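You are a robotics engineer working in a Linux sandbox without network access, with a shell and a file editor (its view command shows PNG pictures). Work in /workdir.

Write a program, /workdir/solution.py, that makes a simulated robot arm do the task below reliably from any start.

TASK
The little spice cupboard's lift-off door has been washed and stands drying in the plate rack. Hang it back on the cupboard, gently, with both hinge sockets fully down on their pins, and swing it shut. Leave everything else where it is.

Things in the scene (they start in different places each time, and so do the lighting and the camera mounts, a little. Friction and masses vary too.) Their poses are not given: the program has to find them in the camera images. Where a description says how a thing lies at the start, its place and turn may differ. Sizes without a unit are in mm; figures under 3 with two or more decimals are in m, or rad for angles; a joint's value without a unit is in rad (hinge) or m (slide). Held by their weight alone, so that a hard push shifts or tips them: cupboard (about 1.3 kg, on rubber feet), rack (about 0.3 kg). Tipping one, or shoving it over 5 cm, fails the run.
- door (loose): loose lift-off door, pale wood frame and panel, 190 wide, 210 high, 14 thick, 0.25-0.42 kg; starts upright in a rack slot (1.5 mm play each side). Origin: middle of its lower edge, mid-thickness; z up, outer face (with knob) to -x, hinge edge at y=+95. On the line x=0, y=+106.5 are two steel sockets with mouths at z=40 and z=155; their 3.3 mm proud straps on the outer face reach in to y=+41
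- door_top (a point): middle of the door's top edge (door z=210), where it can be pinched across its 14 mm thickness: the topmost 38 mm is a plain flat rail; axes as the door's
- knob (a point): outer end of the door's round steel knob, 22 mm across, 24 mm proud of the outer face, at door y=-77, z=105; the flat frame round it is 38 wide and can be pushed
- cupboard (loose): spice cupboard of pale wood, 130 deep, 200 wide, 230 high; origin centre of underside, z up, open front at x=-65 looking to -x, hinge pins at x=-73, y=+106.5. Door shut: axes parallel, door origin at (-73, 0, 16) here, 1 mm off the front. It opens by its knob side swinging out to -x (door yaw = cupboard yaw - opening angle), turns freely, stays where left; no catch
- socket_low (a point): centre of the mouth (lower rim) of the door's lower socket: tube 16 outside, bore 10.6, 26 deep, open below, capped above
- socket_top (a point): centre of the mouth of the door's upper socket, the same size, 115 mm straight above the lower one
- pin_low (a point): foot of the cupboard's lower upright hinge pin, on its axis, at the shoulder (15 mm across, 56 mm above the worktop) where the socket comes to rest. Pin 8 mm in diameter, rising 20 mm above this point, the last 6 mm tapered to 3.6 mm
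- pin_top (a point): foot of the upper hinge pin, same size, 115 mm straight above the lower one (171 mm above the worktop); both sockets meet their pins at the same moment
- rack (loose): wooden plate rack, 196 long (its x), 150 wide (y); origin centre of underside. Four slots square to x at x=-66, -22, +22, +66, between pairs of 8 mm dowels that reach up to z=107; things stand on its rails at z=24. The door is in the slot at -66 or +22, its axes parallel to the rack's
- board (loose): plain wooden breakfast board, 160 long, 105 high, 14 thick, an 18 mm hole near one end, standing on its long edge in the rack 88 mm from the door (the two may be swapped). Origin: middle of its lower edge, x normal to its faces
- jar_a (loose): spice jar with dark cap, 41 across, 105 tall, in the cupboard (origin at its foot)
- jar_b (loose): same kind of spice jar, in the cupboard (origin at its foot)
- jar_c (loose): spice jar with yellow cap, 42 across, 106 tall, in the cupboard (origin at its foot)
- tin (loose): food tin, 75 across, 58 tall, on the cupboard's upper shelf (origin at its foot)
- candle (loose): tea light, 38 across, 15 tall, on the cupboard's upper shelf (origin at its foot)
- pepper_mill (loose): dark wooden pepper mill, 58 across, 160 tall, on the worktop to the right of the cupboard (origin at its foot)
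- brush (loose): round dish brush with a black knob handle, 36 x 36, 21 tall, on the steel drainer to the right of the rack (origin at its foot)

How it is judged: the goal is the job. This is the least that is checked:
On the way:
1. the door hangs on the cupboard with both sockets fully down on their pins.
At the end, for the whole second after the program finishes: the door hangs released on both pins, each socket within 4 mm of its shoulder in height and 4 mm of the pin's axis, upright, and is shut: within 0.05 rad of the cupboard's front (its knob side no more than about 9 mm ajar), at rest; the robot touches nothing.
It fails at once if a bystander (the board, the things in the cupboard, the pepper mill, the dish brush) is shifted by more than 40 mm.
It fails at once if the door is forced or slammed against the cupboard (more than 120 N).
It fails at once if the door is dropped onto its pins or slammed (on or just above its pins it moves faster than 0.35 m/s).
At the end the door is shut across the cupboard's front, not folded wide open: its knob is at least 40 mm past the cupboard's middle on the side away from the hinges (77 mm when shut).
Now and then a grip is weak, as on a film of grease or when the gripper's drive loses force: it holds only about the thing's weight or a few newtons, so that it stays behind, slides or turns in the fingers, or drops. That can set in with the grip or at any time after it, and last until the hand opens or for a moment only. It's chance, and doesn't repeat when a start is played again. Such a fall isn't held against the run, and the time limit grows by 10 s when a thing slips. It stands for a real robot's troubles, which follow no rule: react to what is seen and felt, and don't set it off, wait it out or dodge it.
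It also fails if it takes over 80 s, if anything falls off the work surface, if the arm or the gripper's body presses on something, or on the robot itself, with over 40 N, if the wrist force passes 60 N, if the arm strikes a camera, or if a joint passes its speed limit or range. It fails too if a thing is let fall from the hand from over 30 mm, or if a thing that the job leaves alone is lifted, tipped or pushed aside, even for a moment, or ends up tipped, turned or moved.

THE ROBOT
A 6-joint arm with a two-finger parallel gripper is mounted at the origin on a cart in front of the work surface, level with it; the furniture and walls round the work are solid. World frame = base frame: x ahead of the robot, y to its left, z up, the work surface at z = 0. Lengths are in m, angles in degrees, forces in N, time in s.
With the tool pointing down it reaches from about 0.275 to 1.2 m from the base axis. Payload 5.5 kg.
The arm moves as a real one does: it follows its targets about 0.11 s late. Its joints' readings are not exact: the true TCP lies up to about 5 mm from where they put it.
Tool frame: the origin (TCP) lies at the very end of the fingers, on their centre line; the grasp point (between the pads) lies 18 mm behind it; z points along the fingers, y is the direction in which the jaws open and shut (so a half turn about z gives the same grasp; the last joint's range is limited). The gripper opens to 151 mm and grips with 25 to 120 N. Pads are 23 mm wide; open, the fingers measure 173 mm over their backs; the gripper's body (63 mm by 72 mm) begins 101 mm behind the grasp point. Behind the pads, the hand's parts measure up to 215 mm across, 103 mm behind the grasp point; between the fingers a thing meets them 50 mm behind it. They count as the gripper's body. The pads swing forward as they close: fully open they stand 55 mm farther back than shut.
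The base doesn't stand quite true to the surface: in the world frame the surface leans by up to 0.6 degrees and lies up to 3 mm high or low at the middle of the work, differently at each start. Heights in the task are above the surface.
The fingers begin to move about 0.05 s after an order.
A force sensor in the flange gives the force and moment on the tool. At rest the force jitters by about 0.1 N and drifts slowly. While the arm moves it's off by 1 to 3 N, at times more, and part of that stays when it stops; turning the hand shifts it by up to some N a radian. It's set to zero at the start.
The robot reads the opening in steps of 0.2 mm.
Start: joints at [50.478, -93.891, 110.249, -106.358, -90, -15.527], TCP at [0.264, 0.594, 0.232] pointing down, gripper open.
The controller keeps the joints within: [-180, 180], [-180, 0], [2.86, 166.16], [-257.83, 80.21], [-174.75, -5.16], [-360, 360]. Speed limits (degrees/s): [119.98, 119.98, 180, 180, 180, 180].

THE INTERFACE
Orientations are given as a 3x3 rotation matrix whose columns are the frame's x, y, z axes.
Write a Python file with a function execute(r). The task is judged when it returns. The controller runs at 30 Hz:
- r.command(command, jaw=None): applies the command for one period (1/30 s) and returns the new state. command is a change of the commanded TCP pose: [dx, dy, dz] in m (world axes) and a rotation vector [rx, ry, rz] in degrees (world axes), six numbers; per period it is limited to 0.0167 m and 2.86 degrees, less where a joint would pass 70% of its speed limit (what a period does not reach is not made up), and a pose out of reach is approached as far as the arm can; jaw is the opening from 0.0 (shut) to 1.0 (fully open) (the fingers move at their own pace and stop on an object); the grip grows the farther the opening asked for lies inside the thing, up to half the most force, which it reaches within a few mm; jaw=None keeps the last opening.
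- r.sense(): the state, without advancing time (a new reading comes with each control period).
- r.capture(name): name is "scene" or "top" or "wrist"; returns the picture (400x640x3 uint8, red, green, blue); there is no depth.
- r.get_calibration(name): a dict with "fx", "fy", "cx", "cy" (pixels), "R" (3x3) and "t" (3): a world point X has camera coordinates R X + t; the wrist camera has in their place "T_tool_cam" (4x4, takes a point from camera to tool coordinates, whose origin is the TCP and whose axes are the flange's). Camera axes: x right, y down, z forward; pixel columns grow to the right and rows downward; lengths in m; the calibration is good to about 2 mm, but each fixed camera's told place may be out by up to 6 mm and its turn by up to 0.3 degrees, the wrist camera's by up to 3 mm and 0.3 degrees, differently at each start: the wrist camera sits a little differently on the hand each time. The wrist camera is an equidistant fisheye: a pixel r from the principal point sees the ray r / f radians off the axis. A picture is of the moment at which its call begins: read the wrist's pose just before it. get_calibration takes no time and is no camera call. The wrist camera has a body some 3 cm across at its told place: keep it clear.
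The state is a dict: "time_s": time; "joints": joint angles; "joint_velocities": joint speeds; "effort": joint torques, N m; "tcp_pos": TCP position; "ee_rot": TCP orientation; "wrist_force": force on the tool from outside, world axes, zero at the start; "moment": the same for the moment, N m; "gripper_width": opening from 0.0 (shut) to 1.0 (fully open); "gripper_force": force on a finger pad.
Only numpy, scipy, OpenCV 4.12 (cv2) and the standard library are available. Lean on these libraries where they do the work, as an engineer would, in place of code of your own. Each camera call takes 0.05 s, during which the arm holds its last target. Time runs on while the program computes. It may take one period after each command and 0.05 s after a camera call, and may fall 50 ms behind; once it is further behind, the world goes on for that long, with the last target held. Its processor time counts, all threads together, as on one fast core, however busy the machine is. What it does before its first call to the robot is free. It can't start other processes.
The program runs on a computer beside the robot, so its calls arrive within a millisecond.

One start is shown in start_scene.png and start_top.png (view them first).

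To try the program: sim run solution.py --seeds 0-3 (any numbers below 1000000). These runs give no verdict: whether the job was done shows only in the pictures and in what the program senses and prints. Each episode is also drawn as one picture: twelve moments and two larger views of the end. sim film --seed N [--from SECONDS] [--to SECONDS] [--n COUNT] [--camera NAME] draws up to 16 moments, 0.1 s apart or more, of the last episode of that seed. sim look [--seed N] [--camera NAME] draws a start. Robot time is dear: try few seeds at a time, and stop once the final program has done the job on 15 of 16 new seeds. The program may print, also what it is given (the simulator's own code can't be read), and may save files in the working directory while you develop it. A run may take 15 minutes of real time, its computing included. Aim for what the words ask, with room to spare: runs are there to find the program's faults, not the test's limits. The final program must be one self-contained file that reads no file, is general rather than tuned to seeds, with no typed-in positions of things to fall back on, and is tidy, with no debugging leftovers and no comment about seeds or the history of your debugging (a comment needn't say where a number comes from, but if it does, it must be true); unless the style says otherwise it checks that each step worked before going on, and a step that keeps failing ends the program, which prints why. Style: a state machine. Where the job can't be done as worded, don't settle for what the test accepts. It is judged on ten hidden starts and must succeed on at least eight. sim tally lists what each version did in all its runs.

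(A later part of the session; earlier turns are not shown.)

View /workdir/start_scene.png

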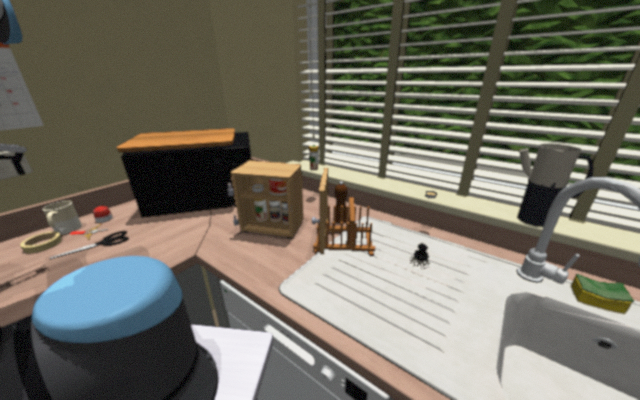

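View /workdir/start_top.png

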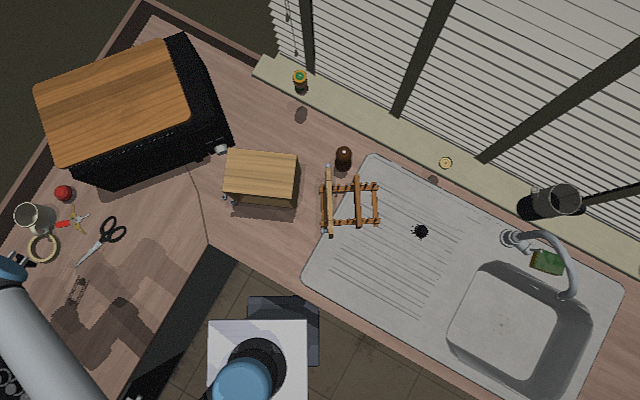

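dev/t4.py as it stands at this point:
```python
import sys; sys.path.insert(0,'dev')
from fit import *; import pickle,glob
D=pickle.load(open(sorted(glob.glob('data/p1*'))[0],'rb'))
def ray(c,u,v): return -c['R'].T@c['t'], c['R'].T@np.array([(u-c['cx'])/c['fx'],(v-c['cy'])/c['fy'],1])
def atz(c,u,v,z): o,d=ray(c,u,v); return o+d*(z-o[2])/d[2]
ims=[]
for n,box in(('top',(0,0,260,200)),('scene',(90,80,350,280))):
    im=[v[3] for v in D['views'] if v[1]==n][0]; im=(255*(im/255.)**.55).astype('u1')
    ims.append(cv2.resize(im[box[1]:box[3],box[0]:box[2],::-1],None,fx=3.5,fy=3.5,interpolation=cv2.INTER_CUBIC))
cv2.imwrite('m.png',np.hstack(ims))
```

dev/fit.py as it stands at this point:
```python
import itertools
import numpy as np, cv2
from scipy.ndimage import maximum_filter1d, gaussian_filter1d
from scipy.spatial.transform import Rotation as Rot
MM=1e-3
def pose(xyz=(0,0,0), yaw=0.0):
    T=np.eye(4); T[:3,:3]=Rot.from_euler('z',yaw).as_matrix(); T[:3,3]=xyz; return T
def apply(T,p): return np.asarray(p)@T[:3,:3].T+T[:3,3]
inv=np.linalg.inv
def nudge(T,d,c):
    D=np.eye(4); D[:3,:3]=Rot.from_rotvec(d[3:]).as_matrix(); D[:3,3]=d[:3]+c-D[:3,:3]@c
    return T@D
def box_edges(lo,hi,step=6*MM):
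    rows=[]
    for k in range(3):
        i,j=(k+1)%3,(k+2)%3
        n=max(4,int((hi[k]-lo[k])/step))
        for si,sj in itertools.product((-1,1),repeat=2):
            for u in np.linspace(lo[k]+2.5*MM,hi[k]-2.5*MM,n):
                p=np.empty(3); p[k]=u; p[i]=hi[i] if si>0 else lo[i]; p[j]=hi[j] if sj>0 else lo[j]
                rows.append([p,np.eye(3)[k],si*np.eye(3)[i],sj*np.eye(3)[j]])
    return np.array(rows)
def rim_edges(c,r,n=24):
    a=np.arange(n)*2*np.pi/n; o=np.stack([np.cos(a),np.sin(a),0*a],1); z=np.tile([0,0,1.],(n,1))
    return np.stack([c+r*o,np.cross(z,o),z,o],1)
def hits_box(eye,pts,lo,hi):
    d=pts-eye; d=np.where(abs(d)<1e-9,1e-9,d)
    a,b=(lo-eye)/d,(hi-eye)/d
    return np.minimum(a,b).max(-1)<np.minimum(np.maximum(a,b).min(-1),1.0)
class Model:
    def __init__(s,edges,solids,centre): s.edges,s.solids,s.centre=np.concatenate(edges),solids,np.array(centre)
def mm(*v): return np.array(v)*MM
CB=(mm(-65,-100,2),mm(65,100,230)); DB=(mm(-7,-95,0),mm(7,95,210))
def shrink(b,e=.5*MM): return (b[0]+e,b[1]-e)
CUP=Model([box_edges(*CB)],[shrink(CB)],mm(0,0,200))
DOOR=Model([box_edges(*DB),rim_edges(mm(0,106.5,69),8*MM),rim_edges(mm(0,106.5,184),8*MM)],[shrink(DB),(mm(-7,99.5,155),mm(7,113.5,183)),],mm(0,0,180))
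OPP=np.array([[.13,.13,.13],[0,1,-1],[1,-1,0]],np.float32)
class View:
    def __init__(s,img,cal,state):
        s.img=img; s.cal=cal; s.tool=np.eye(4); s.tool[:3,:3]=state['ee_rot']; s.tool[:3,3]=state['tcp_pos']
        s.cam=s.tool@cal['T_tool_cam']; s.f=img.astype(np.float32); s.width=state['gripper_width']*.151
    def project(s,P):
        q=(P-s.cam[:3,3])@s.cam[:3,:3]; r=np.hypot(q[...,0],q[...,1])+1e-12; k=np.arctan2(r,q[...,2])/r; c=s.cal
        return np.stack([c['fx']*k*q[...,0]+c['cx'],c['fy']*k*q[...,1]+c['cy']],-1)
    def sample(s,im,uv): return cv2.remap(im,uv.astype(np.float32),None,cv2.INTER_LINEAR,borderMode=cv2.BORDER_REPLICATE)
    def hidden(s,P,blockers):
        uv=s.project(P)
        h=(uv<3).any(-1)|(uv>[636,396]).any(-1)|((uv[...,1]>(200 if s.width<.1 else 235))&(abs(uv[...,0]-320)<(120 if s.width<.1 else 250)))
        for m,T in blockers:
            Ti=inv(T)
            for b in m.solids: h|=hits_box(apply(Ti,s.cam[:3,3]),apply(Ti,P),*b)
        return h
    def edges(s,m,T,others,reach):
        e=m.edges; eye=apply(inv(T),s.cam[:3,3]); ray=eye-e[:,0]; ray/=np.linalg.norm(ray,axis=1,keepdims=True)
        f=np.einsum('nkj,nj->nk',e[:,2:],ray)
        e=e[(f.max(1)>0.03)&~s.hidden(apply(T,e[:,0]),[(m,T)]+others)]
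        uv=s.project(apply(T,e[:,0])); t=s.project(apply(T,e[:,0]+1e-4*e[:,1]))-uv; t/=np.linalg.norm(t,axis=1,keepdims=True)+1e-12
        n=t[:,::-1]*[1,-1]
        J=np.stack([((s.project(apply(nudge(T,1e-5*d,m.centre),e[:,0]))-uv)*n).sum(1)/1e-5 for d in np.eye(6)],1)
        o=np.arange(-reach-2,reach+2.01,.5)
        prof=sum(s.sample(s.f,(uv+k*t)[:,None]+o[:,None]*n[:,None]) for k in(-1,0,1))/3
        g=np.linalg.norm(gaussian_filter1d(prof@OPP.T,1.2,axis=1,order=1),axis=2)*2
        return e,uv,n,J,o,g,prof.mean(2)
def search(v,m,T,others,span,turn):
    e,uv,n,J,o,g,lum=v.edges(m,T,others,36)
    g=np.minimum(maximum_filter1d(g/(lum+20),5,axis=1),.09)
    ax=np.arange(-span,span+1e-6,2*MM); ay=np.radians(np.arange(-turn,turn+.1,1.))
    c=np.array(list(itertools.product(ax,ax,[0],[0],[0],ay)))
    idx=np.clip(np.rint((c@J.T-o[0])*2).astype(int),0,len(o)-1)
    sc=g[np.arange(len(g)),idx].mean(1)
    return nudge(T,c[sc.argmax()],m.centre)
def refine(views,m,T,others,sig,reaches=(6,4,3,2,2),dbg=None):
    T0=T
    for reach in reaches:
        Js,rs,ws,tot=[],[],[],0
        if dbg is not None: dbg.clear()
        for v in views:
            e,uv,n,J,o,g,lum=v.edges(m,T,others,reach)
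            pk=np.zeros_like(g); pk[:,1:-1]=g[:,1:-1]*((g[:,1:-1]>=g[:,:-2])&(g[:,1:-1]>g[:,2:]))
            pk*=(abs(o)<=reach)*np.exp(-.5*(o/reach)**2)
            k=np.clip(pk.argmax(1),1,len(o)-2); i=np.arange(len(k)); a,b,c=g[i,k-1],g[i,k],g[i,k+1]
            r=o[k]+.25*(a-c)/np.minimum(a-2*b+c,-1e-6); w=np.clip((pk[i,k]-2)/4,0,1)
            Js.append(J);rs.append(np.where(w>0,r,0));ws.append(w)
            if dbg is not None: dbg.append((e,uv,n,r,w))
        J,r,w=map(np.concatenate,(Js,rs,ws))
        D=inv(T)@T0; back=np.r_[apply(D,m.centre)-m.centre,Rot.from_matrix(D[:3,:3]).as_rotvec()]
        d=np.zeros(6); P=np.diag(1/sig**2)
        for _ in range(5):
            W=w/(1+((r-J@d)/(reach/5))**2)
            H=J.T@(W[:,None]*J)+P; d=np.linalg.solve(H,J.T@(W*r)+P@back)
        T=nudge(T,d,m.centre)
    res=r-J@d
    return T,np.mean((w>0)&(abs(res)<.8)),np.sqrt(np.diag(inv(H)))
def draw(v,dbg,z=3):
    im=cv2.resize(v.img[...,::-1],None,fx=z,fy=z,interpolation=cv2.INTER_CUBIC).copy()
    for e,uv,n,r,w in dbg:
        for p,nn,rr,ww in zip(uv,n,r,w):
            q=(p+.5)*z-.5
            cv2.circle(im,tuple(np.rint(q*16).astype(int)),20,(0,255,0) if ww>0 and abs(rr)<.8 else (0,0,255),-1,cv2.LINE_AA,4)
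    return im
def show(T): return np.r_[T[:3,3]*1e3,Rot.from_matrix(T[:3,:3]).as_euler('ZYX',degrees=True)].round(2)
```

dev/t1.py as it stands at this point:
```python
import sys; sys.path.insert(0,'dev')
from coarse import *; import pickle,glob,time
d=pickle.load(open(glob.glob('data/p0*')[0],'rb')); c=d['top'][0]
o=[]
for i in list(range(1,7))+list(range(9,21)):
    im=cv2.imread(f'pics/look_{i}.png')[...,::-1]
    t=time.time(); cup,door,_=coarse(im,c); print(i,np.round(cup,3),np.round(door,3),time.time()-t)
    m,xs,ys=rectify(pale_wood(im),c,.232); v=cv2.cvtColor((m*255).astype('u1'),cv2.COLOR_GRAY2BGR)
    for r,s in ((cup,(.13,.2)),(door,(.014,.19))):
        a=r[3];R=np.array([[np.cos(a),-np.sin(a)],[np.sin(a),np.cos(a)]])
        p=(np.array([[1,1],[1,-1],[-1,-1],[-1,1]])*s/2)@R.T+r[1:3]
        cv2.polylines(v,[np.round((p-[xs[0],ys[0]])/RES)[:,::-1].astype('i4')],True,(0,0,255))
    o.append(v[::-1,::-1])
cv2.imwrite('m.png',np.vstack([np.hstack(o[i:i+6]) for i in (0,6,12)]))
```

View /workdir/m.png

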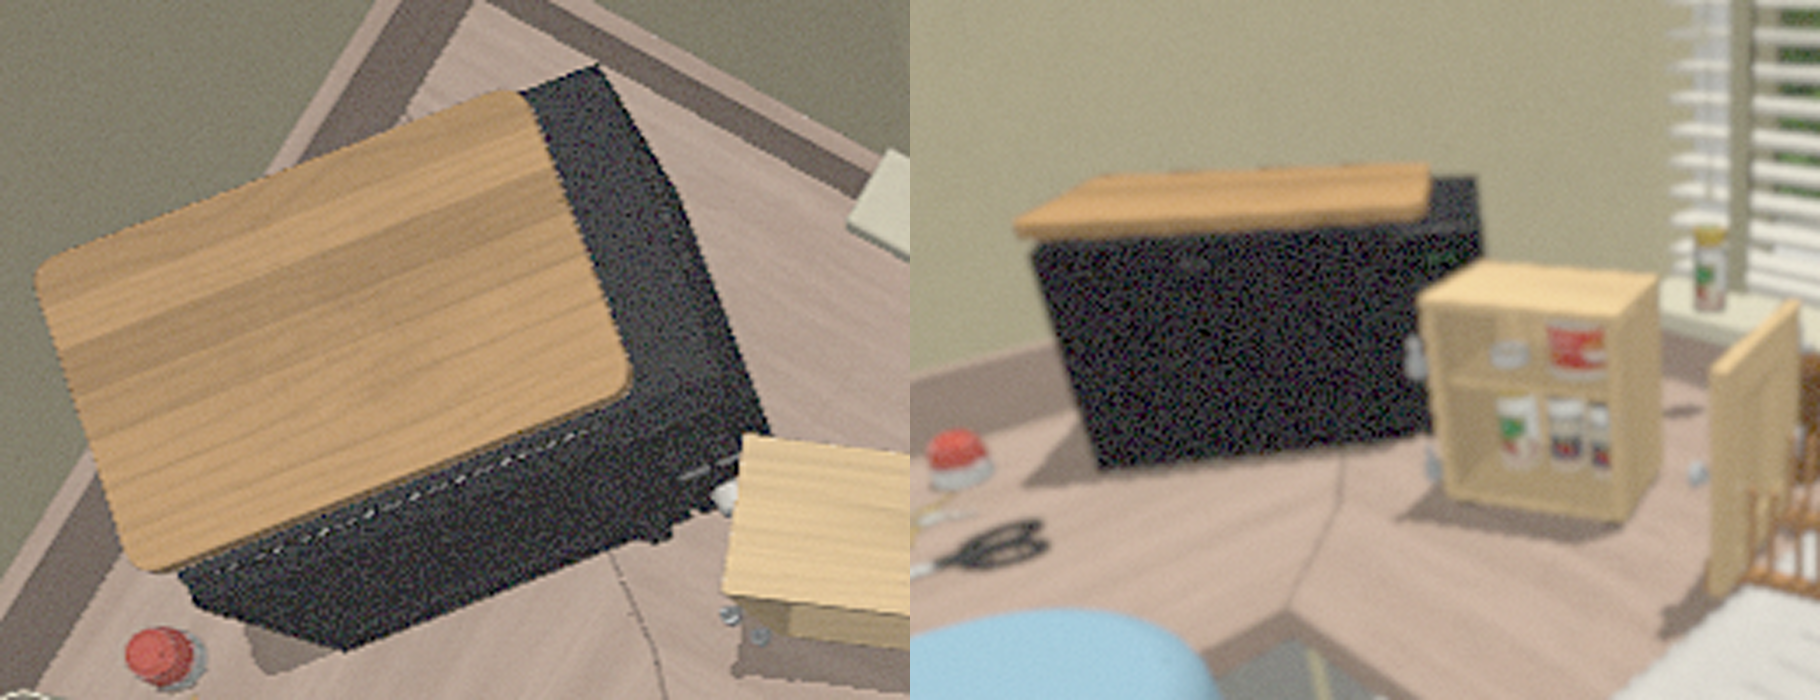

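```bash
cd /workdir; cat >> dev/t4.py <<'E'
def tri(a,b):
    o1,d1=ray(D['cal']['top'],a[0]/3.5,a[1]/3.5); o2,d2=ray(D['cal']['scene'],(b[0]-910)/3.5+90,b[1]/3.5+80)
    s=np.linalg.lstsq(np.c_[d1,-d2],o2-o1,rcond=None)[0]; print(o1+s[0]*d1,o2+s[1]*d2)
tri((632,392),(1428,208)); tri((140,575),(1016,225)); tri((345,650),(1100,468)); tri((598,66),(1477,178))
c=D['cal']['top']
print(atz(c,770/3.5,440/3.5,0), atz(c,725/3.5,497/3.5,.06))
for p in((210,245),(300,303),(400,360),(130,360)): print('edge',atz(c,*p,0))
E
python3 dev/t4.py
```

```text
[0.7235373  0.14882141 0.28018483] [0.73107488 0.13047402 0.27700198]
[0.58737303 0.51272383 0.28654652] [0.59595516 0.50273996 0.28207468]
[0.56511701 0.48388817 0.02456141] [0.57255482 0.47391637 0.0208212 ]
[0.99864117 0.18681731 0.2553564 ] [1.00203409 0.17748431 0.25412128]
[0.76113265 0.10237034 0.        ] [0.69283961 0.13003314 0.06      ]
edge [0.37004304 0.13294827 0.        ]
edge [ 0.18177575 -0.15294313  0.        ]
edge [ 0.00051883 -0.46325398  0.        ]
edge [0.01774678 0.38013444 0.        ]
```

```bash
cd /workdir; cat > dev/t5.py <<'E'
import sys; sys.path.insert(0,'dev')
from fit import *; import pickle,glob
D=pickle.load(open(sorted(glob.glob('data/p1*'))[0],'rb'))
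def pr(c,P): q=P@c['R'].T+c['t']; return np.c_[c['fx']*q[:,0]/q[:,2]+c['cx'],c['fy']*q[:,1]/q[:,2]+c['cy']]
n=np.array([.857,-.515,0]); t=np.array([.515,.857,0])
S,Z=np.meshgrid(np.arange(.4,-.6,-.004),np.arange(.6,0,-.004))
rows=[]
for name in('top','scene'):
    im=[v[3] for v in D['views'] if v[1]==name][0]; row=[]
    for d in(.82,.86,.90,.94,.98):
        P=d*n+S.reshape(-1,1)*t+Z.reshape(-1,1)*[0,0,1]
        row.append(cv2.remap(im,pr(D['cal'][name],P).reshape(*S.shape,2).astype('f4'),None,1)[...,::-1])
    rows.append(np.hstack(row))
cv2.imwrite('m.png',cv2.resize(np.vstack(rows),None,fx=1.5,fy=1.5))
E
python3 dev/t5.py
```

View /workdir/m.png

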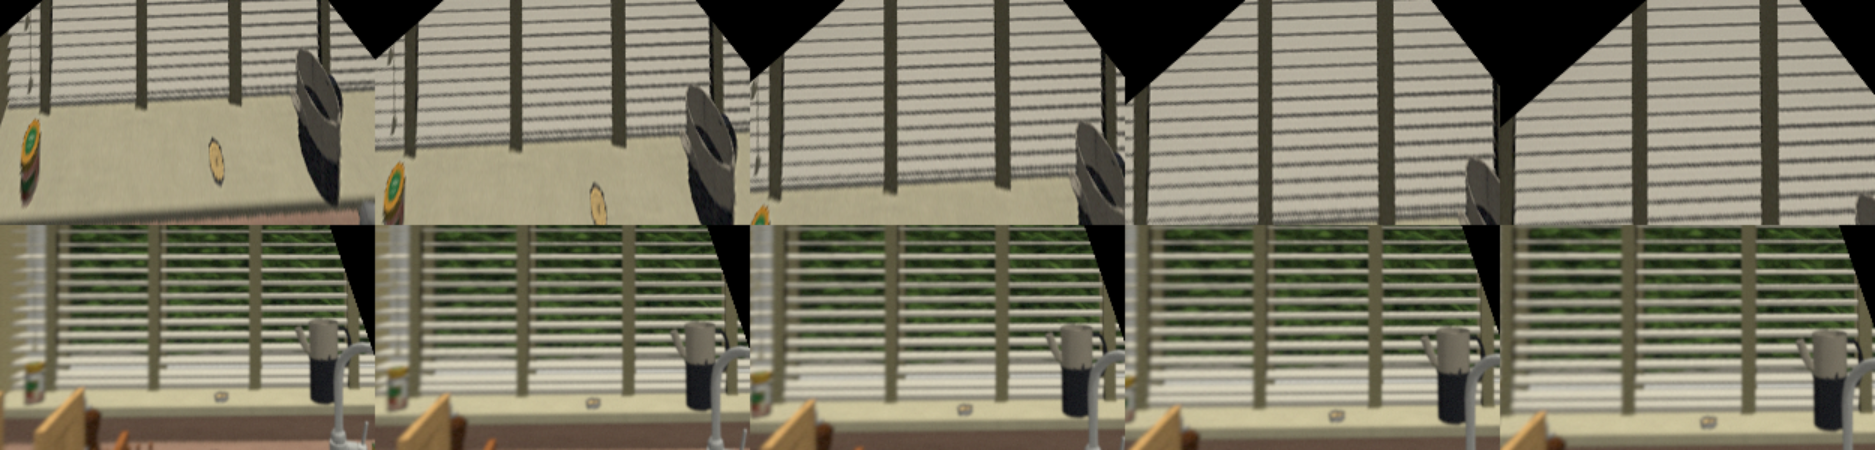

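```bash
cd /workdir; cat > solution.py <<'E'
"""Hang the spice cupboard's lift-off door on its pins and swing it shut.

The top camera finds cupboard and door roughly; the wrist camera then fits edge
models of both.  The door is pinched at its top rail with the hand leaning
towards the hinge edge, so that one wrist picture shows both sockets and both
pins and the errors of arm and camera mount cancel.  Poses are 4x4 matrices.
"""
import itertools

import cv2
import numpy as np
from numpy.linalg import inv, norm
from scipy.ndimage import gaussian_filter1d, maximum_filter1d
from scipy.spatial.transform import Rotation

MM = 1e-3
DEG = np.pi / 180
PERIOD = 1 / 30
JAW_SPAN = 151 * MM


class Fault(Exception):
    """The job cannot go on; the message says why."""


# ---------------------------------------------------------------- geometry

def mm(*values):
    return np.array(values, float) * MM


def pose(xyz=(0, 0, 0), yaw=0.0, pitch=0.0, roll=0.0):
    T = np.eye(4)
    T[:3, :3] = Rotation.from_euler("ZYX", [yaw, pitch, roll]).as_matrix()
    T[:3, 3] = xyz
    return T


def hand_pose(xyz, yaw=0.0, tip_ahead=0.0):
    """Fingers down, camera side towards `yaw`, fingertips swung that way by `tip_ahead`."""
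    return pose(xyz, yaw, -tip_ahead, np.pi)


def apply(T, points):
    return points @ T[:3, :3].T + T[:3, 3]


def yaw_of(T):
    return np.arctan2(T[1, 0], T[0, 0])


def rotvec(R):
    return Rotation.from_matrix(R[:3, :3]).as_rotvec()


def raised(T, height):
    return pose((0, 0, height)) @ T


def nudged(T, step, centre):
    """T shifted by step[:3] and turned by step[3:] about `centre`, all in its own frame."""
    D = np.eye(4)
    D[:3, :3] = Rotation.from_rotvec(step[3:]).as_matrix()
    D[:3, 3] = step[:3] + centre - D[:3, :3] @ centre
    return T @ D


def step_between(A, B, centre):
    """The step for which nudged(A, step, centre) is B."""
    D = inv(A) @ B
    return np.r_[apply(D, centre) - centre, rotvec(D)]


def ray_hits_box(eye, points, low, high):
    ray = points - eye
    ray = np.where(abs(ray) < 1e-9, 1e-9, ray)
    a, b = (low - eye) / ray, (high - eye) / ray
    return np.minimum(a, b).max(-1) < np.minimum(np.maximum(a, b).min(-1), 1.0)


# ------------------------------------------------------------------ models
# An edge sample is four vectors: point, tangent, and the normals of its two faces.

def line_edge(start, end, normal_a, normal_b, spacing):
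    length = norm(end - start)
    along = (end - start) / length
    spots = np.linspace(2.5 * MM, length - 2.5 * MM, max(6, int(length / spacing)))
    return np.array([[start + s * along, along, normal_a, normal_b] for s in spots])


def box_edges(low, high, spacing):
    edges, axes = [], np.eye(3)
    for k, si, sj in itertools.product(range(3), (-1, 1), (-1, 1)):
        i, j = (k + 1) % 3, (k + 2) % 3
        start = np.where(si * axes[i] + sj * axes[j] > 0, high, low)
        end = np.where(axes[k] > 0, high, start)
        edges.append(line_edge(start, end, si * axes[i], sj * axes[j], spacing))
    return np.concatenate(edges)


def rim_edge(centre, radius, count=32):
    angle = np.arange(count) * 2 * np.pi / count
    out = np.stack([np.cos(angle), np.sin(angle), np.zeros(count)], 1)
    up = np.tile([0.0, 0.0, 1.0], (count, 1))
    return np.stack([centre + radius * out, np.cross(up, out), up, out], 1)


class Model:
    """Edge samples, the boxes that hide things, and the point that fits turn about."""

    def __init__(self, edges, solids, centre):
        self.edges = np.concatenate(edges)
        self.solids = [(low + 0.5 * MM, high - 0.5 * MM) for low, high in solids]
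        self.centre = centre


PIN_LOW = mm(-73, 106.5, 56)
PIN_TOP = mm(-73, 106.5, 171)
PIN_HEIGHT = 20 * MM
SOCKET_LOW = mm(0, 106.5, 40)
SOCKET_TOP = mm(0, 106.5, 155)
SOCKET_LENGTH = mm(0, 0, 29)
DOOR_TOP = mm(0, 0, 210)
RAIL_HEIGHT = 24 * MM


def cupboard_model():
    box = mm(-65, -100, 2), mm(65, 100, 230)
    edges = box_edges(*box, 6 * MM)
    edges = edges[edges[:, 0, 2] > 3 * MM]      # the underside's edges are lost in shadow
    floor = line_edge(mm(-65, -88, 15), mm(-65, 88, 15), [-1, 0, 0], [-1, 0, 0], 8 * MM)
    shoulders = [rim_edge(pin, 7.5 * MM) for pin in (PIN_LOW, PIN_TOP)]
    return Model([edges, floor] + shoulders, [box], mm(-65, 50, 170))


def door_model():
    box = mm(-7, -95, 0), mm(7, 95, 210)
    mouths = SOCKET_LOW, SOCKET_TOP
    caps = [rim_edge(mouth + SOCKET_LENGTH, 7.7 * MM) for mouth in mouths]
    tubes = [(mouth - mm(7, 7, 0), mouth + SOCKET_LENGTH + mm(7, 7, 0)) for mouth in mouths]
    return Model([box_edges(*box, 5 * MM)] + caps, [box] + tubes, mm(0, 0, 185))


CUPBOARD = cupboard_model()
DOOR = door_model()


def door_on_pins(opening, lift=0.0):
    """The door in the cupboard's frame, open by `opening`, `lift` above the shoulders."""
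    return pose(PIN_LOW + [0, 0, lift], -opening) @ pose(-SOCKET_LOW)


def socket_errors(cupboard, door):
    """Both sockets' mouths relative to their pins' feet, in the cupboard's axes."""
    return apply(inv(cupboard) @ door, np.array([SOCKET_LOW, SOCKET_TOP])) - [PIN_LOW, PIN_TOP]


# -------------------------------------------------------------- top camera

def ramp(value, zero, one):
    return np.clip((value - zero) / (one - zero), 0, 1)


def tints(image):
    """How yellow and how red each pixel is, whatever its brightness."""
    logs = np.log(cv2.GaussianBlur(image.astype(np.float32), (0, 0), 0.7) + 4)
    return logs[..., 1] - logs[..., 2], logs[..., 0] - logs[..., 1]


class PlanMap:
    """The top picture laid out on the level of the cupboard's top and the door's top edge."""
    CELL = 3 * MM
    LEVEL = 232 * MM

    def __init__(self, image, calibration):
        c = calibration
        self.xy = np.stack(np.meshgrid(np.arange(0.2, 0.95, self.CELL),
                                       np.arange(-0.65, 0.4, self.CELL), indexing="ij"), -1)
        q = np.dstack([self.xy, np.full(self.xy.shape[:2], self.LEVEL)]) @ c["R"].T + c["t"]
        uv = q[..., :2] / q[..., 2:] * [c["fx"], c["fy"]] + [c["cx"], c["cy"]]
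        plan = cv2.remap(image, uv.astype(np.float32), None, cv2.INTER_LINEAR)
        self.yellow, self.red = tints(plan)
        self.lit = ramp(plan[..., 1].astype(np.float32), 55, 85)

    def pale_wood(self, reddest):
        return ramp(self.yellow, 0.23, 0.32) * ramp(self.red, reddest, reddest - 0.08) * self.lit

    def outside(self, T, size):
        """Each cell's distance outside a rectangle of `size` at pose T."""
        return (abs((self.xy - T[:2, 3]) @ T[:2, :2]) - size / 2).max(-1)

    def best_rectangle(self, wood, size, yaws):
        """Score and pose of the rectangle that is most wood inside and least around it."""
        rim = 14 * MM
        n = int((norm(size) / 2 + rim) / self.CELL) + 1
        cells = np.moveaxis(np.mgrid[-n:n + 1, -n:n + 1], 0, -1) * self.CELL
        best = -np.inf, None
        for yaw in yaws:
            distance = (abs(cells @ pose(yaw=yaw)[:2, :2]) - size / 2).max(-1)
            inside = np.clip(0.5 - distance / self.CELL, 0, 1)
            around = np.clip(0.5 - (distance - rim) / self.CELL, 0, 1) - inside
            kernel = (inside / inside.sum() - around / around.sum()).astype(np.float32)
            score = cv2.filter2D(wood.astype(np.float32), -1, kernel, borderType=cv2.BORDER_CONSTANT)
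            at = np.unravel_index(score.argmax(), score.shape)
            if score[at] > best[0]:
                best = score[at], pose([*self.xy[at], 0], yaw)
        return best


# ------------------------------------------------------------ wrist camera

class View:
    """One wrist picture and where it was taken from."""
    # Brightness counts for less than colour, so that shadows make weak edges.
    CHANNELS = np.array([[0.13, 0.13, 0.13], [0, 1, -1], [1, -1, 0]], np.float32)

    def __init__(self, image, calibration, state):
        self.image = image.astype(np.float32)
        self.calibration = calibration
        self.tool = tool_pose(state)
        self.camera = self.tool @ calibration["T_tool_cam"]
        self.eye = self.camera[:3, 3]
        self.jaws_wide = state["gripper_width"] > 0.6

    def project(self, points):
        c = self.calibration
        q = (points - self.eye) @ self.camera[:3, :3]
        off_axis = norm(q[..., :2], axis=-1, keepdims=True) + 1e-12
        ray = q[..., :2] * np.arctan2(off_axis, q[..., 2:]) / off_axis
        return ray * [c["fx"], c["fy"]] + [c["cx"], c["cy"]]

    @staticmethod
    def sample(image, uv):
        return cv2.remap(image, uv.astype(np.float32), None, cv2.INTER_LINEAR,
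                         borderMode=cv2.BORDER_REPLICATE)

    def sees(self, points, blockers):
        """Which points are in the picture and not behind the hand or a (model, pose)."""
        uv = self.project(points)
        hand_row, hand_half_width = (235, 250) if self.jaws_wide else (195, 115)
        hidden = (uv < 3).any(-1) | (uv > [636, 396]).any(-1)
        hidden |= (uv[..., 1] > hand_row) & (abs(uv[..., 0] - 320) < hand_half_width)
        for model, T in blockers:
            eye, local = apply(inv(T), self.eye), apply(inv(T), points)
            for solid in model.solids:
                hidden |= ray_hits_box(eye, local, *solid)
        return ~hidden

    def visible_edges(self, model, T, others):
        ray = apply(inv(T), self.eye) - model.edges[:, 0]
        facing = np.einsum("nkj,nj->nk", model.edges[:, 2:], ray).max(1) / norm(ray, axis=1)
        seen = self.sees(apply(T, model.edges[:, 0]), [(model, T), *others])
        return model.edges[seen & (facing > 0.03)]

    def edge_profiles(self, model, T, others, reach):
        """Image gradient across each visible edge sample, and how a pose step moves the sample."""
        edges = self.visible_edges(model, T, others)
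        if len(edges) < 20:
            raise Fault("a thing to be measured is out of the wrist camera's sight")
        points = edges[:, 0]
        uv = self.project(apply(T, points))
        along = self.project(apply(T, points + 1e-4 * edges[:, 1])) - uv
        along /= norm(along, axis=1, keepdims=True) + 1e-12
        across = along[:, ::-1] * [1, -1]
        moved = [self.project(apply(nudged(T, step, model.centre), points)) for step in 1e-5 * np.eye(6)]
        jacobian = ((np.array(moved) - uv) * across).sum(-1).T / 1e-5
        offsets = np.arange(-reach - 2, reach + 2.1, 0.5)
        line = uv[:, None] + offsets[:, None] * across[:, None]
        colour = sum(self.sample(self.image, line + k * along[:, None]) for k in (-1, 0, 1)) / 3
        slope = gaussian_filter1d(colour @ self.CHANNELS.T, 1.2, axis=1, order=1)
        return offsets, 2 * norm(slope, axis=2), colour.mean(2), jacobian

    def search(self, model, T, others, steps):
        """Of the small pose steps given, take the one that puts most samples on edges."""
        offsets, gradient, brightness, jacobian = self.edge_profiles(model, T, others, 44)
        strength = np.minimum(maximum_filter1d(gradient / (brightness + 20), 5, axis=1), 0.09)
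        index = np.clip(np.rint(2 * (steps @ jacobian.T - offsets[0])).astype(int), 0, len(offsets) - 1)
        scores = strength[np.arange(len(strength)), index].mean(1)
        return nudged(T, steps[scores.argmax()], model.centre)

    def refine(self, model, T, others, spread, prior=None, reaches=(6, 4, 3, 2, 2)):
        """Robust edge fit, held to `prior` within `spread`; gives pose and share of matched edges."""
        prior = T if prior is None else prior
        stiffness = np.diag(spread ** -2.0)
        for reach in reaches:
            offsets, gradient, _, jacobian = self.edge_profiles(model, T, others, reach)
            left, middle, right = gradient[:, :-2], gradient[:, 1:-1], gradient[:, 2:]
            offsets = offsets[1:-1]
            peaks = middle * ((middle >= left) & (middle > right) & (abs(offsets) <= reach))
            peaks = peaks * np.exp(-0.5 * (offsets / reach) ** 2)
            at = np.arange(len(peaks)), peaks.argmax(1)
            weight = ramp(peaks[at], 2, 6)
            bend = np.minimum(left[at] - 2 * middle[at] + right[at], -1e-6)
            found = np.where(weight > 0, offsets[at[1]] + 0.25 * (left[at] - right[at]) / bend, 0)
            pull = stiffness @ step_between(T, prior, model.centre)
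            step = np.zeros(6)
            for _ in range(5):
                weighted = jacobian.T * weight / (1 + ((found - jacobian @ step) * 5 / reach) ** 2)
                step = np.linalg.solve(weighted @ jacobian + stiffness, weighted @ found + pull)
            T = nudged(T, step, model.centre)
        return T, np.mean((weight > 0) & (abs(found - jacobian @ step) < 0.8))

    def jaw_centre(self):
        """Tool y at which the middle of the wide-open jaws appears; zero for a true camera."""
        y = np.arange(-100, 100.1, 0.2) * MM
        line = np.stack([np.zeros_like(y), y, np.full_like(y, -62 * MM)], 1)
        dark = self.sample(self.image, self.project(apply(self.tool, line))[None])[0].max(1) < 55
        left, right = y[dark & (y < -60 * MM)], y[dark & (y > 60 * MM)]
        if not len(left) or not len(right) or abs(right.min() - left.max() - JAW_SPAN) > 12 * MM:
            return 0.0
        return (right.min() + left.max()) / 2


def step_grid(**ranges):
    """All pose steps with the named components running over (limit, increment)."""
    axes = [np.arange(-ranges[k][0], ranges[k][0] + 1e-9, ranges[k][1]) if k in ranges else [0.0]
            for k in ("x", "y", "z", "rx", "ry", "rz")]
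    return np.array(list(itertools.product(*axes)))


def spread(shift, height, tilt, turn):
    """Standard deviations of a pose, given in mm and degrees."""
    return np.r_[mm(shift, shift, height), np.array([tilt, tilt, turn]) * DEG]


def free_opening(views, cupboard, door, reddest):
    """How far the hung door can open before it nears the rack, the board or the pepper mill.

    All three are a redder brown than the door.  A spot is taken to be filled if it
    looks brown in every view that shows it.
    """
    angle, radius, height = (a.ravel() for a in np.meshgrid(
        np.arange(3, 60, 0.5) * DEG, np.arange(90, 209, 3) * MM, np.arange(14, 160, 8) * MM))
    spots = apply(cupboard, np.c_[PIN_LOW[0] - radius * np.sin(angle),
                                  PIN_LOW[1] - radius * np.cos(angle), height])
    shown, brown = np.zeros(len(spots), int), np.zeros(len(spots), int)
    for view in views:
        yellow, red = tints(view.image)
        mask = ((red > reddest) & (yellow > 0.25)).astype(np.uint8)
        mask = cv2.morphologyEx(mask, cv2.MORPH_OPEN, np.ones((2, 2)))
        seen = view.sees(spots, [(CUPBOARD, cupboard), (DOOR, door)])
        column, row = np.rint(view.project(spots[seen])).astype(int).T
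        shown[seen] += 1
        brown[seen] += mask[row, column]
    filled = (brown == shown) & (shown >= 2)
    by_knob = (abs(radius - 183.5 * MM) < 15 * MM) & (height > 105 * MM)
    limits = angle - np.arcsin(np.where(by_knob, 34 * MM, 10 * MM) / radius)
    return limits[filled].min(initial=np.pi / 2)


# --------------------------------------------------------------------- arm

def tool_pose(state):
    T = np.eye(4)
    T[:3, :3], T[:3, 3] = state["ee_rot"], state["tcp_pos"]
    return T


class Arm:
    """Smooth, force-guarded moves of the commanded pose, and wrist pictures."""
    TURN_RATE = 70 * DEG
    BUMP = 25.0

    def __init__(self, robot):
        self.robot = robot
        self.state = robot.sense()
        self.target = tool_pose(self.state)
        self.calibration = dict(robot.get_calibration("wrist"))

    @property
    def force(self):
        return np.array(self.state["wrist_force"])

    @property
    def gap(self):
        return self.state["gripper_width"] * JAW_SPAN

    def step(self, target, gap=None):
        change = np.r_[target[:3, 3] - self.target[:3, 3], rotvec(target @ inv(self.target)) / DEG]
        self.state = self.robot.command(change, None if gap is None else gap / JAW_SPAN)
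        self.target = target

    def path(self, goal, speed):
        """Poses, one a period, along a straight line that eases in and out."""
        start = self.target
        shift, turn = goal[:3, 3] - start[:3, 3], rotvec(goal @ inv(start))
        duration = np.pi / 2 * max(norm(shift) / speed, norm(turn) / self.TURN_RATE,
                                   np.sqrt(norm(shift) / 0.8), 0.1)
        for phase in np.linspace(0, np.pi, int(duration / PERIOD) + 2)[1:]:
            share = (1 - np.cos(phase)) / 2
            T = np.eye(4)
            T[:3, :3] = Rotation.from_rotvec(share * turn).as_matrix() @ start[:3, :3]
            T[:3, 3] = start[:3, 3] + share * shift
            yield T

    def move(self, goal, speed=0.4, gap=None):
        free = self.force
        for T in self.path(goal, speed):
            self.step(T, gap)
            if norm(self.force - free) > self.BUMP:
                raise Fault("the hand ran into something")

    def wait(self, seconds):
        for _ in range(round(seconds / PERIOD)):
            self.step(self.target)

    def settle(self):
        for _ in range(14):
            self.step(self.target)
            error = step_between(self.target, tool_pose(self.state), np.zeros(3))
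            if norm(error[:3]) < 0.1 * MM and norm(error[3:]) < 0.02 * DEG:
                return
        if norm(error[:3]) > 5 * MM:
            raise Fault("the arm cannot reach its target")

    def set_jaws(self, gap):
        """Order an opening and wait for the fingers to stop."""
        self.step(self.target, gap)
        self.wait(0.1)
        for _ in range(30):
            before = self.gap
            self.wait(0.1)
            if abs(self.gap - before) < 0.3 * MM:
                return

    def picture(self):
        self.state = self.robot.sense()
        return View(self.robot.capture("wrist"), self.calibration, self.state)

    def look(self):
        self.settle()
        return self.picture()

    def steady_force(self):
        readings = []
        for _ in range(4):
            self.step(self.target)
            readings.append(self.force)
        return np.mean(readings, axis=0)


# --------------------------------------------------------------------- job

class Job:
    """State machine: each state does one step, checks it and returns the next state."""
    MAX_VISITS = 4
    GOOD_FIT = 0.5
    HAND_LEAN = 18 * DEG
    WIDE_OPENING = 40 * DEG
    DEEP_GRIP_OPENING = 28 * DEG
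    LEAST_OPENING = 9 * DEG
    HOVER = PIN_HEIGHT + 5 * MM

    def __init__(self, robot):
        self.robot = robot
        self.arm = Arm(robot)
        self.cupboard = self.door = None    # world poses
        self.held = None                    # the door in the tool frame
        self.grip = None                    # the intended tool pose in the door frame
        self.opening = None                 # angle at which the door is hung
        self.reddest = None                 # pale wood is less red than this
        self.survey = []

    def run(self):
        state, visits = self.find_things, {}
        while state:
            name = state.__name__
            visits[name] = visits.get(name, 0) + 1
            if visits[name] > self.MAX_VISITS:
                raise Fault(f"step {name} keeps failing")
            print(f"{self.arm.state['time_s']:5.1f} s  {name}")
            state = state()

    # -- measuring

    def measure_held(self, view, others=()):
        door, match = view.refine(DOOR, view.tool @ self.held, others, spread(3, 3, 2, 1))
        self.held = inv(view.tool) @ door
        self.door = door
        return match

    def measure_hung(self, view):
        door = [(DOOR, self.door)]
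        self.cupboard, cupboard_match = view.refine(CUPBOARD, self.cupboard, door, spread(3, 2, 0.4, 0.5))
        self.door, door_match = view.refine(DOOR, self.door, [(CUPBOARD, self.cupboard)], spread(3, 2, 1, 2))
        return min(cupboard_match, door_match)

    def hand_for(self, door_in_cupboard):
        return self.cupboard @ door_in_cupboard @ inv(self.held)

    def standoff(self):
        """The door beside the pins: its hinge edge swung out from the cupboard about its knob edge."""
        knob_edge = mm(0, -95, 0)
        return door_on_pins(self.opening, self.HOVER) @ pose(knob_edge, 8 * DEG) @ pose(-knob_edge)

    def pusher(self, opening):
        """Shut fingertips against the top corner of the door's knob side."""
        return self.cupboard @ door_on_pins(opening) @ hand_pose(mm(-18, -72, 172), 0, 20 * DEG)

    # -- states

    def find_things(self):
        plan = PlanMap(self.robot.capture("top"), self.robot.get_calibration("top"))
        top = mm(130, 200)
        score, self.cupboard = plan.best_rectangle(plan.pale_wood(0.40), top, np.arange(-88, 90, 4) * DEG)
        if score < 0.25:
            print("no cupboard in the top picture")
            return self.find_things
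        self.reddest = np.median(plan.red[plan.outside(self.cupboard, top) < -10 * MM]) + 0.11
        clear = plan.outside(self.cupboard @ pose(mm(-15, 0, 0)), top + mm(30, 0)) > 12 * MM
        score, door = plan.best_rectangle(plan.pale_wood(max(self.reddest, 0.32)) * clear, mm(14, 190),
                                          np.arange(-180, 0, 3) * DEG)
        if score < 0.2:
            print("no door in the top picture")
            return self.find_things
        self.door = raised(door, RAIL_HEIGHT)
        offset = self.arm.picture().jaw_centre()
        self.arm.calibration["T_tool_cam"] = pose((0, -offset, 0)) @ self.arm.calibration["T_tool_cam"]
        return self.inspect_cupboard

    def inspect_cupboard(self):
        self.arm.move(self.cupboard @ hand_pose(mm(-150, 20, 280), 0, 22 * DEG))
        view = self.arm.look()
        others = [(DOOR, self.door)]
        steps = step_grid(x=(24 * MM, 2 * MM), y=(24 * MM, 2 * MM), rz=(5 * DEG, DEG))
        rough = view.search(CUPBOARD, self.cupboard, others, steps)
        cupboard, match = view.refine(CUPBOARD, rough, others, spread(10, 4, 0.6, 3))
        if match < self.GOOD_FIT:
            print("the cupboard's edges do not match the picture")
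            return self.inspect_cupboard
        self.cupboard = cupboard
        self.survey.append(view)
        return self.inspect_door

    def inspect_door(self):
        self.arm.move(self.door @ hand_pose(mm(-100, -10, 265), np.pi / 2))
        view = self.arm.look()
        others = [(CUPBOARD, self.cupboard)]
        steps = step_grid(x=(24 * MM, 2 * MM), y=(26 * MM, 2 * MM), rz=(5 * DEG, DEG))
        rough = view.search(DOOR, self.door, others, steps)
        door, match = view.refine(DOOR, rough, others, spread(10, 4, 1, 3))
        if match < self.GOOD_FIT:
            print("the door's edges do not match the picture")
            return self.inspect_door
        self.door = door
        self.survey.append(view)
        return self.plan_hanging

    def plan_hanging(self):
        free = free_opening(self.survey, self.cupboard, self.door, max(self.reddest, 0.33))
        if free < self.LEAST_OPENING:
            raise Fault(f"something that must stay put lets the door open only {free / DEG:.0f} degrees, "
                        "too little for a finger between door and cupboard")
        self.opening = min(free, self.WIDE_OPENING)
        tip = mm(0, -3, 167) if self.opening >= self.DEEP_GRIP_OPENING else mm(0, -15, 187)
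        self.grip = hand_pose(tip, np.pi / 2, -self.HAND_LEAN)
        print(f"hanging the door {self.opening / DEG:.0f} degrees open")
        return self.grasp

    def grasp(self):
        arm = self.arm
        above = DOOR_TOP[2] - self.grip[2, 3] + 12 * MM
        arm.move(raised(self.door @ self.grip, above + 15 * MM), gap=40 * MM)
        arm.move(raised(self.door @ self.grip, above))
        view = arm.look()
        self.door, match = view.refine(DOOR, self.door, [(CUPBOARD, self.cupboard)], spread(4, 1.5, 0.4, 1))
        if match < self.GOOD_FIT:
            print("lost sight of the door")
            return self.inspect_door
        arm.move(self.door @ self.grip, 0.15)
        arm.settle()
        arm.set_jaws(18 * MM)
        arm.set_jaws(0.0)
        self.held = inv(self.grip)
        match = self.measure_held(arm.picture())
        print('held', arm.gap, match, step_between(inv(self.grip), self.held, DOOR.centre) / spread(1, 1, 1, 1))
        return self.lift

    def lift(self):
        arm = self.arm
        arm.move(raised(arm.target, 15 * MM), 0.1)
        match = self.measure_held(arm.look())
        print('held', arm.gap, match, step_between(inv(self.grip), self.held, DOOR.centre) / spread(1, 1, 1, 1))
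        arm.move(raised(arm.target, 215 * MM), 0.3)
        match = self.measure_held(arm.picture())
        print('held', arm.gap, match, step_between(inv(self.grip), self.held, DOOR.centre) / spread(1, 1, 1, 1))
        return self.carry

    def carry(self):
        arm = self.arm
        beside = self.hand_for(self.standoff())
        arm.move(raised(beside, arm.target[2, 3] - beside[2, 3]))
        match = self.measure_held(arm.look())
        print('held', arm.gap, match, step_between(inv(self.grip), self.held, DOOR.centre) / spread(1, 1, 1, 1))
        arm.move(self.hand_for(self.standoff()), 0.25)
        return self.align

    def align(self):
        arm = self.arm
        view = arm.look()
        match = self.measure_held(view)
        print('held', arm.gap, match, step_between(inv(self.grip), self.held, DOOR.centre) / spread(1, 1, 1, 1))
        old = self.cupboard
        self.cupboard, match = view.refine(CUPBOARD, self.cupboard, [(DOOR, self.door)], spread(4, 3, 0.6, 1))
        print('cup', match, step_between(old, self.cupboard, CUPBOARD.centre) / spread(1, 1, 1, 1))
        arm.move(self.hand_for(door_on_pins(self.opening, self.HOVER)), 0.08)
        view = arm.look()
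        match = self.measure_held(view)
        cup, match2 = view.refine(CUPBOARD, self.cupboard, [(DOOR, self.door)], spread(4, 3, 0.6, 1))
        print('over', match, match2, socket_errors(self.cupboard, self.door) / MM, socket_errors(cup, self.door) / MM)
        return self.seat

    def seat(self):
        arm = self.arm
        free = arm.steady_force()
        down = -self.cupboard[:3, 2]
        travel = 0.0
        while travel < self.HOVER + 4 * MM:
            speed = 14 * MM if travel < self.HOVER - 4 * MM else 6 * MM
            travel += speed * PERIOD
            arm.step(pose(down * speed * PERIOD) @ arm.target)
            if (arm.force - free)[2] > 4.0:
                break
        view = arm.look()
        self.measure_held(view)
        print('seat', travel / MM, arm.force - free, socket_errors(self.cupboard, self.door) / MM)
        if travel < self.HOVER - 4 * MM:
            raise Fault("blocked")
        return self.release

    def release(self):
        arm = self.arm
        arm.set_jaws(19 * MM if self.opening < self.DEEP_GRIP_OPENING else 24 * MM)
        arm.move(raised(arm.target, 65 * MM), 0.15)
        match = self.measure_hung(arm.look())
        print('hung', match, socket_errors(self.cupboard, self.door) / MM, yaw_of(inv(self.cupboard) @ self.door) / DEG)
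        return self.push

    def push(self):
        arm = self.arm
        start = self.opening + 4 * DEG
        arm.move(raised(self.pusher(start), 65 * MM), gap=0.0)
        match = self.measure_hung(arm.look())
        print('hung', match, socket_errors(self.cupboard, self.door) / MM, yaw_of(inv(self.cupboard) @ self.door) / DEG)
        arm.move(self.pusher(start), 0.15)
        end = 4 * DEG
        for phase in np.linspace(0, np.pi, int((start - end) / (15 * DEG) / PERIOD) + 10):
            arm.step(self.pusher(end + (start - end) * (1 + np.cos(phase)) / 2))
        self.door = self.cupboard @ door_on_pins(end)
        match = self.measure_hung(arm.look())
        angle = -yaw_of(inv(self.cupboard) @ self.door)
        print('hung', match, socket_errors(self.cupboard, self.door) / MM, angle / DEG)
        free = arm.steady_force()
        for k in range(60):
            end -= 2.5 * DEG * PERIOD
            arm.step(self.pusher(end))
            if norm(arm.force - free) > 2:
                break
        print('contact', end / DEG, arm.force - free)
        arm.move(self.pusher(5 * DEG), 0.1)
        arm.move(raised(arm.target, 70 * MM))
        self.door = self.cupboard @ door_on_pins(0)
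        match = self.measure_hung(arm.look())
        print('hung', match, socket_errors(self.cupboard, self.door) / MM, yaw_of(inv(self.cupboard) @ self.door) / DEG)
        return None


def execute(r):
    try:
        Job(r).run()
    except Fault as fault:
        print(f"stopped: {fault}")
E
cat > dev/rec.py <<'E'

import pickle, sys, random
_execute = execute
class _Rec:
    def __init__(s, r): s.r=r; s.log=[]; s.views=[]; s.cal={n:r.get_calibration(n) for n in('top','scene','wrist')}
    def _tag(s):
        f=sys._getframe(); t=[]; job=None
        while f:
            if isinstance(f.f_locals.get('self'),Job): t.append(f.f_code.co_name); job=f.f_locals['self']
            f=f.f_back
        return (t[-2] if len(t)>1 else ''),job
    def command(s,c,jaw=None):
        st=s.r.command(c,jaw); s.log.append((s._tag()[0],st,np.array(c),jaw)); return st
    def sense(s): return s.r.sense()
    def get_calibration(s,n): return s.r.get_calibration(n)
    def capture(s,n):
        st=s.r.sense(); im=s.r.capture(n); t,j=s._tag()
        s.views.append(dict(tag=t,name=n,state=st,img=im,cal=dict(j.arm.calibration),**{k:getattr(j,k,None) for k in('cupboard','door','held','grip','opening','reddest')})); return im
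def execute(r):
    np.set_printoptions(precision=2,suppress=True,linewidth=200,formatter={'float':'{:.2f}'.format})
    R=_Rec(r)
    try: _execute(R)
    finally:
        key='%06d'%(abs(R.cal['top']['t'][0]*1e9)%1e6); print('data',key)
        pickle.dump(dict(log=R.log,views=R.views,cal=R.cal),open('/workdir/data/r_%s.pkl'%key,'wb'))
E
cat > dev/run.sh <<'E'
cd /workdir; cat solution.py dev/rec.py > dev/recorded.py; sim run dev/recorded.py --seeds $1
E
cat > dev/t6.py <<'E'
import sys; sys.path.insert(0,'.')
from solution import *; import pickle,glob,time
c=pickle.load(open(glob.glob('data/p0*')[0],'rb'))['top'][0]
for f in sorted(glob.glob('data/p1*')):
    D=pickle.load(open(f,'rb')); t,n,s,im=D['views'][2]; print(View(im,D['cal']['wrist'],s).jaw_centre())
o=[]
for i in list(range(1,7))+list(range(9,21))+list(range(22,58)):
    im=cv2.imread(f'pics/look_{i}.png')[...,::-1].copy(); t=time.time()
    plan=PlanMap(im,c); top=mm(130,200)
    s1,cup=plan.best_rectangle(plan.pale_wood(0.40), top, np.arange(-88, 90, 4) * DEG)
    red=np.median(plan.red[plan.outside(cup, top) < -10 * MM]) + 0.11
    clear = plan.outside(cup @ pose(mm(-15, 0, 0)), top + mm(30, 0)) > 12 * MM
    s2,door=plan.best_rectangle(plan.pale_wood(max(red, 0.32)) * clear, mm(14, 190),np.arange(-180, 0, 3) * DEG)
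    print(i,np.round([s1,s2,red,time.time()-t],2),end=' | ')
    v=cv2.cvtColor((plan.pale_wood(max(red, 0.32))*255).astype('u1'),cv2.COLOR_GRAY2BGR)
    v[(plan.red>max(red,.33))&(plan.yellow>.25)]=(160,60,0)
    v[abs(plan.outside(cup,top))<.0015]=(0,0,255); v[abs(plan.outside(door,mm(14,190))-.006)<.0015]=(0,200,0)
    o.append(v[::-1,::-1][30:230,70:282])
cv2.imwrite('m.png',np.vstack([np.hstack(o[i:i+9]) for i in range(0,54,9)]))
E
python3 dev/t6.py
```

View /workdir/m.png

```text
0.0
0.002000000000001452
1 [0.75 0.63 0.35 0.36] | 2 [0.66 0.9  0.34 0.39] | 3 [0.89 0.8  0.33 0.39] | 4 [0.77 0.73 0.32 0.38] | 5 [0.78 0.83 0.24 0.37] | 6 [0.77 0.73 0.24 0.38] | 9 [0.78 0.48 0.23 0.37] | 10 [0.83 0.81 0.33 0.37] | 11 [0.8  0.72 0.25 0.38] | 12 [0.77 0.79 0.35 0.37] | 13 [0.71 0.75 0.35 0.38] | 14 [0.88 0.8  0.35 0.37] | 15 [0.79 0.81 0.32 0.4 ] | 16 [0.72 0.78 0.32 0.39] | 17 [0.69 0.82 0.33 0.36] | 18 [0.79 0.8  0.29 0.37] | 19 [0.81 0.79 0.31 0.36] | 20 [0.72 0.8  0.36 0.37] | 22 [0.76 0.79 0.29 0.37] | 23 [0.89 0.64 0.35 0.36] | 24 [0.69 0.77 0.31 0.36] | 25 [0.81 0.68 0.34 0.36] | 26 [0.81 0.79 0.23 0.38] | 27 [0.76 0.85 0.32 0.37] | 28 [0.79 0.75 0.15 0.36] | 29 [0.77 0.65 0.34 0.36] | 30 [0.75 0.73 0.31 0.35] | 31 [0.86 0.82 0.31 0.35] | 32 [0.81 0.76 0.28 0.34] | 33 [0.75 0.76 0.35 0.36] | 34 [0.82 0.78 0.3  0.36] | 35 [0.87 0.81 0.29 0.37] | 36 [0.86 0.73 0.25 0.36] | 37 [0.73 0.76 0.3  0.36] | 38 [0.72 0.75 0.27 0.36] | 39 [0.76 0.56 0.3  0.36] | 40 [0.75 0.79 0.3  0.35] | 41 [0.78 0.77 0.28 0.37] | 42 [0.76 0.69 0.27 0.36] | 43 [0.76 0.74 0.33 0.36] | 44 [0.78 0.75 0.31 0.37] | 45 [0.86 0.72 0.33 0.38] | 46 [0.76 0.79 0.27 0.38] | 47 [0.72 0.8  0.29 0.37] | 48 [0.76 0.76 0.35 0.36] | 49 [0.77 0.8  0.28 0.36] | 50 [0.72 0.86 0.24 0.36] | 51 [0.74 0.82 0.31 0.38] | 52 [0.76 0.8  0.34 0.37] | 53 [0.76 0.63 0.31 0.36] | 54 [0.79 0.81 0.31 0.36] | 55 [0.73 0.79 0.32 0.37] | 56 [0.6  0.79 0.33 0.36] | 57 [0.88 0.8  0.32 0.37] |
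```

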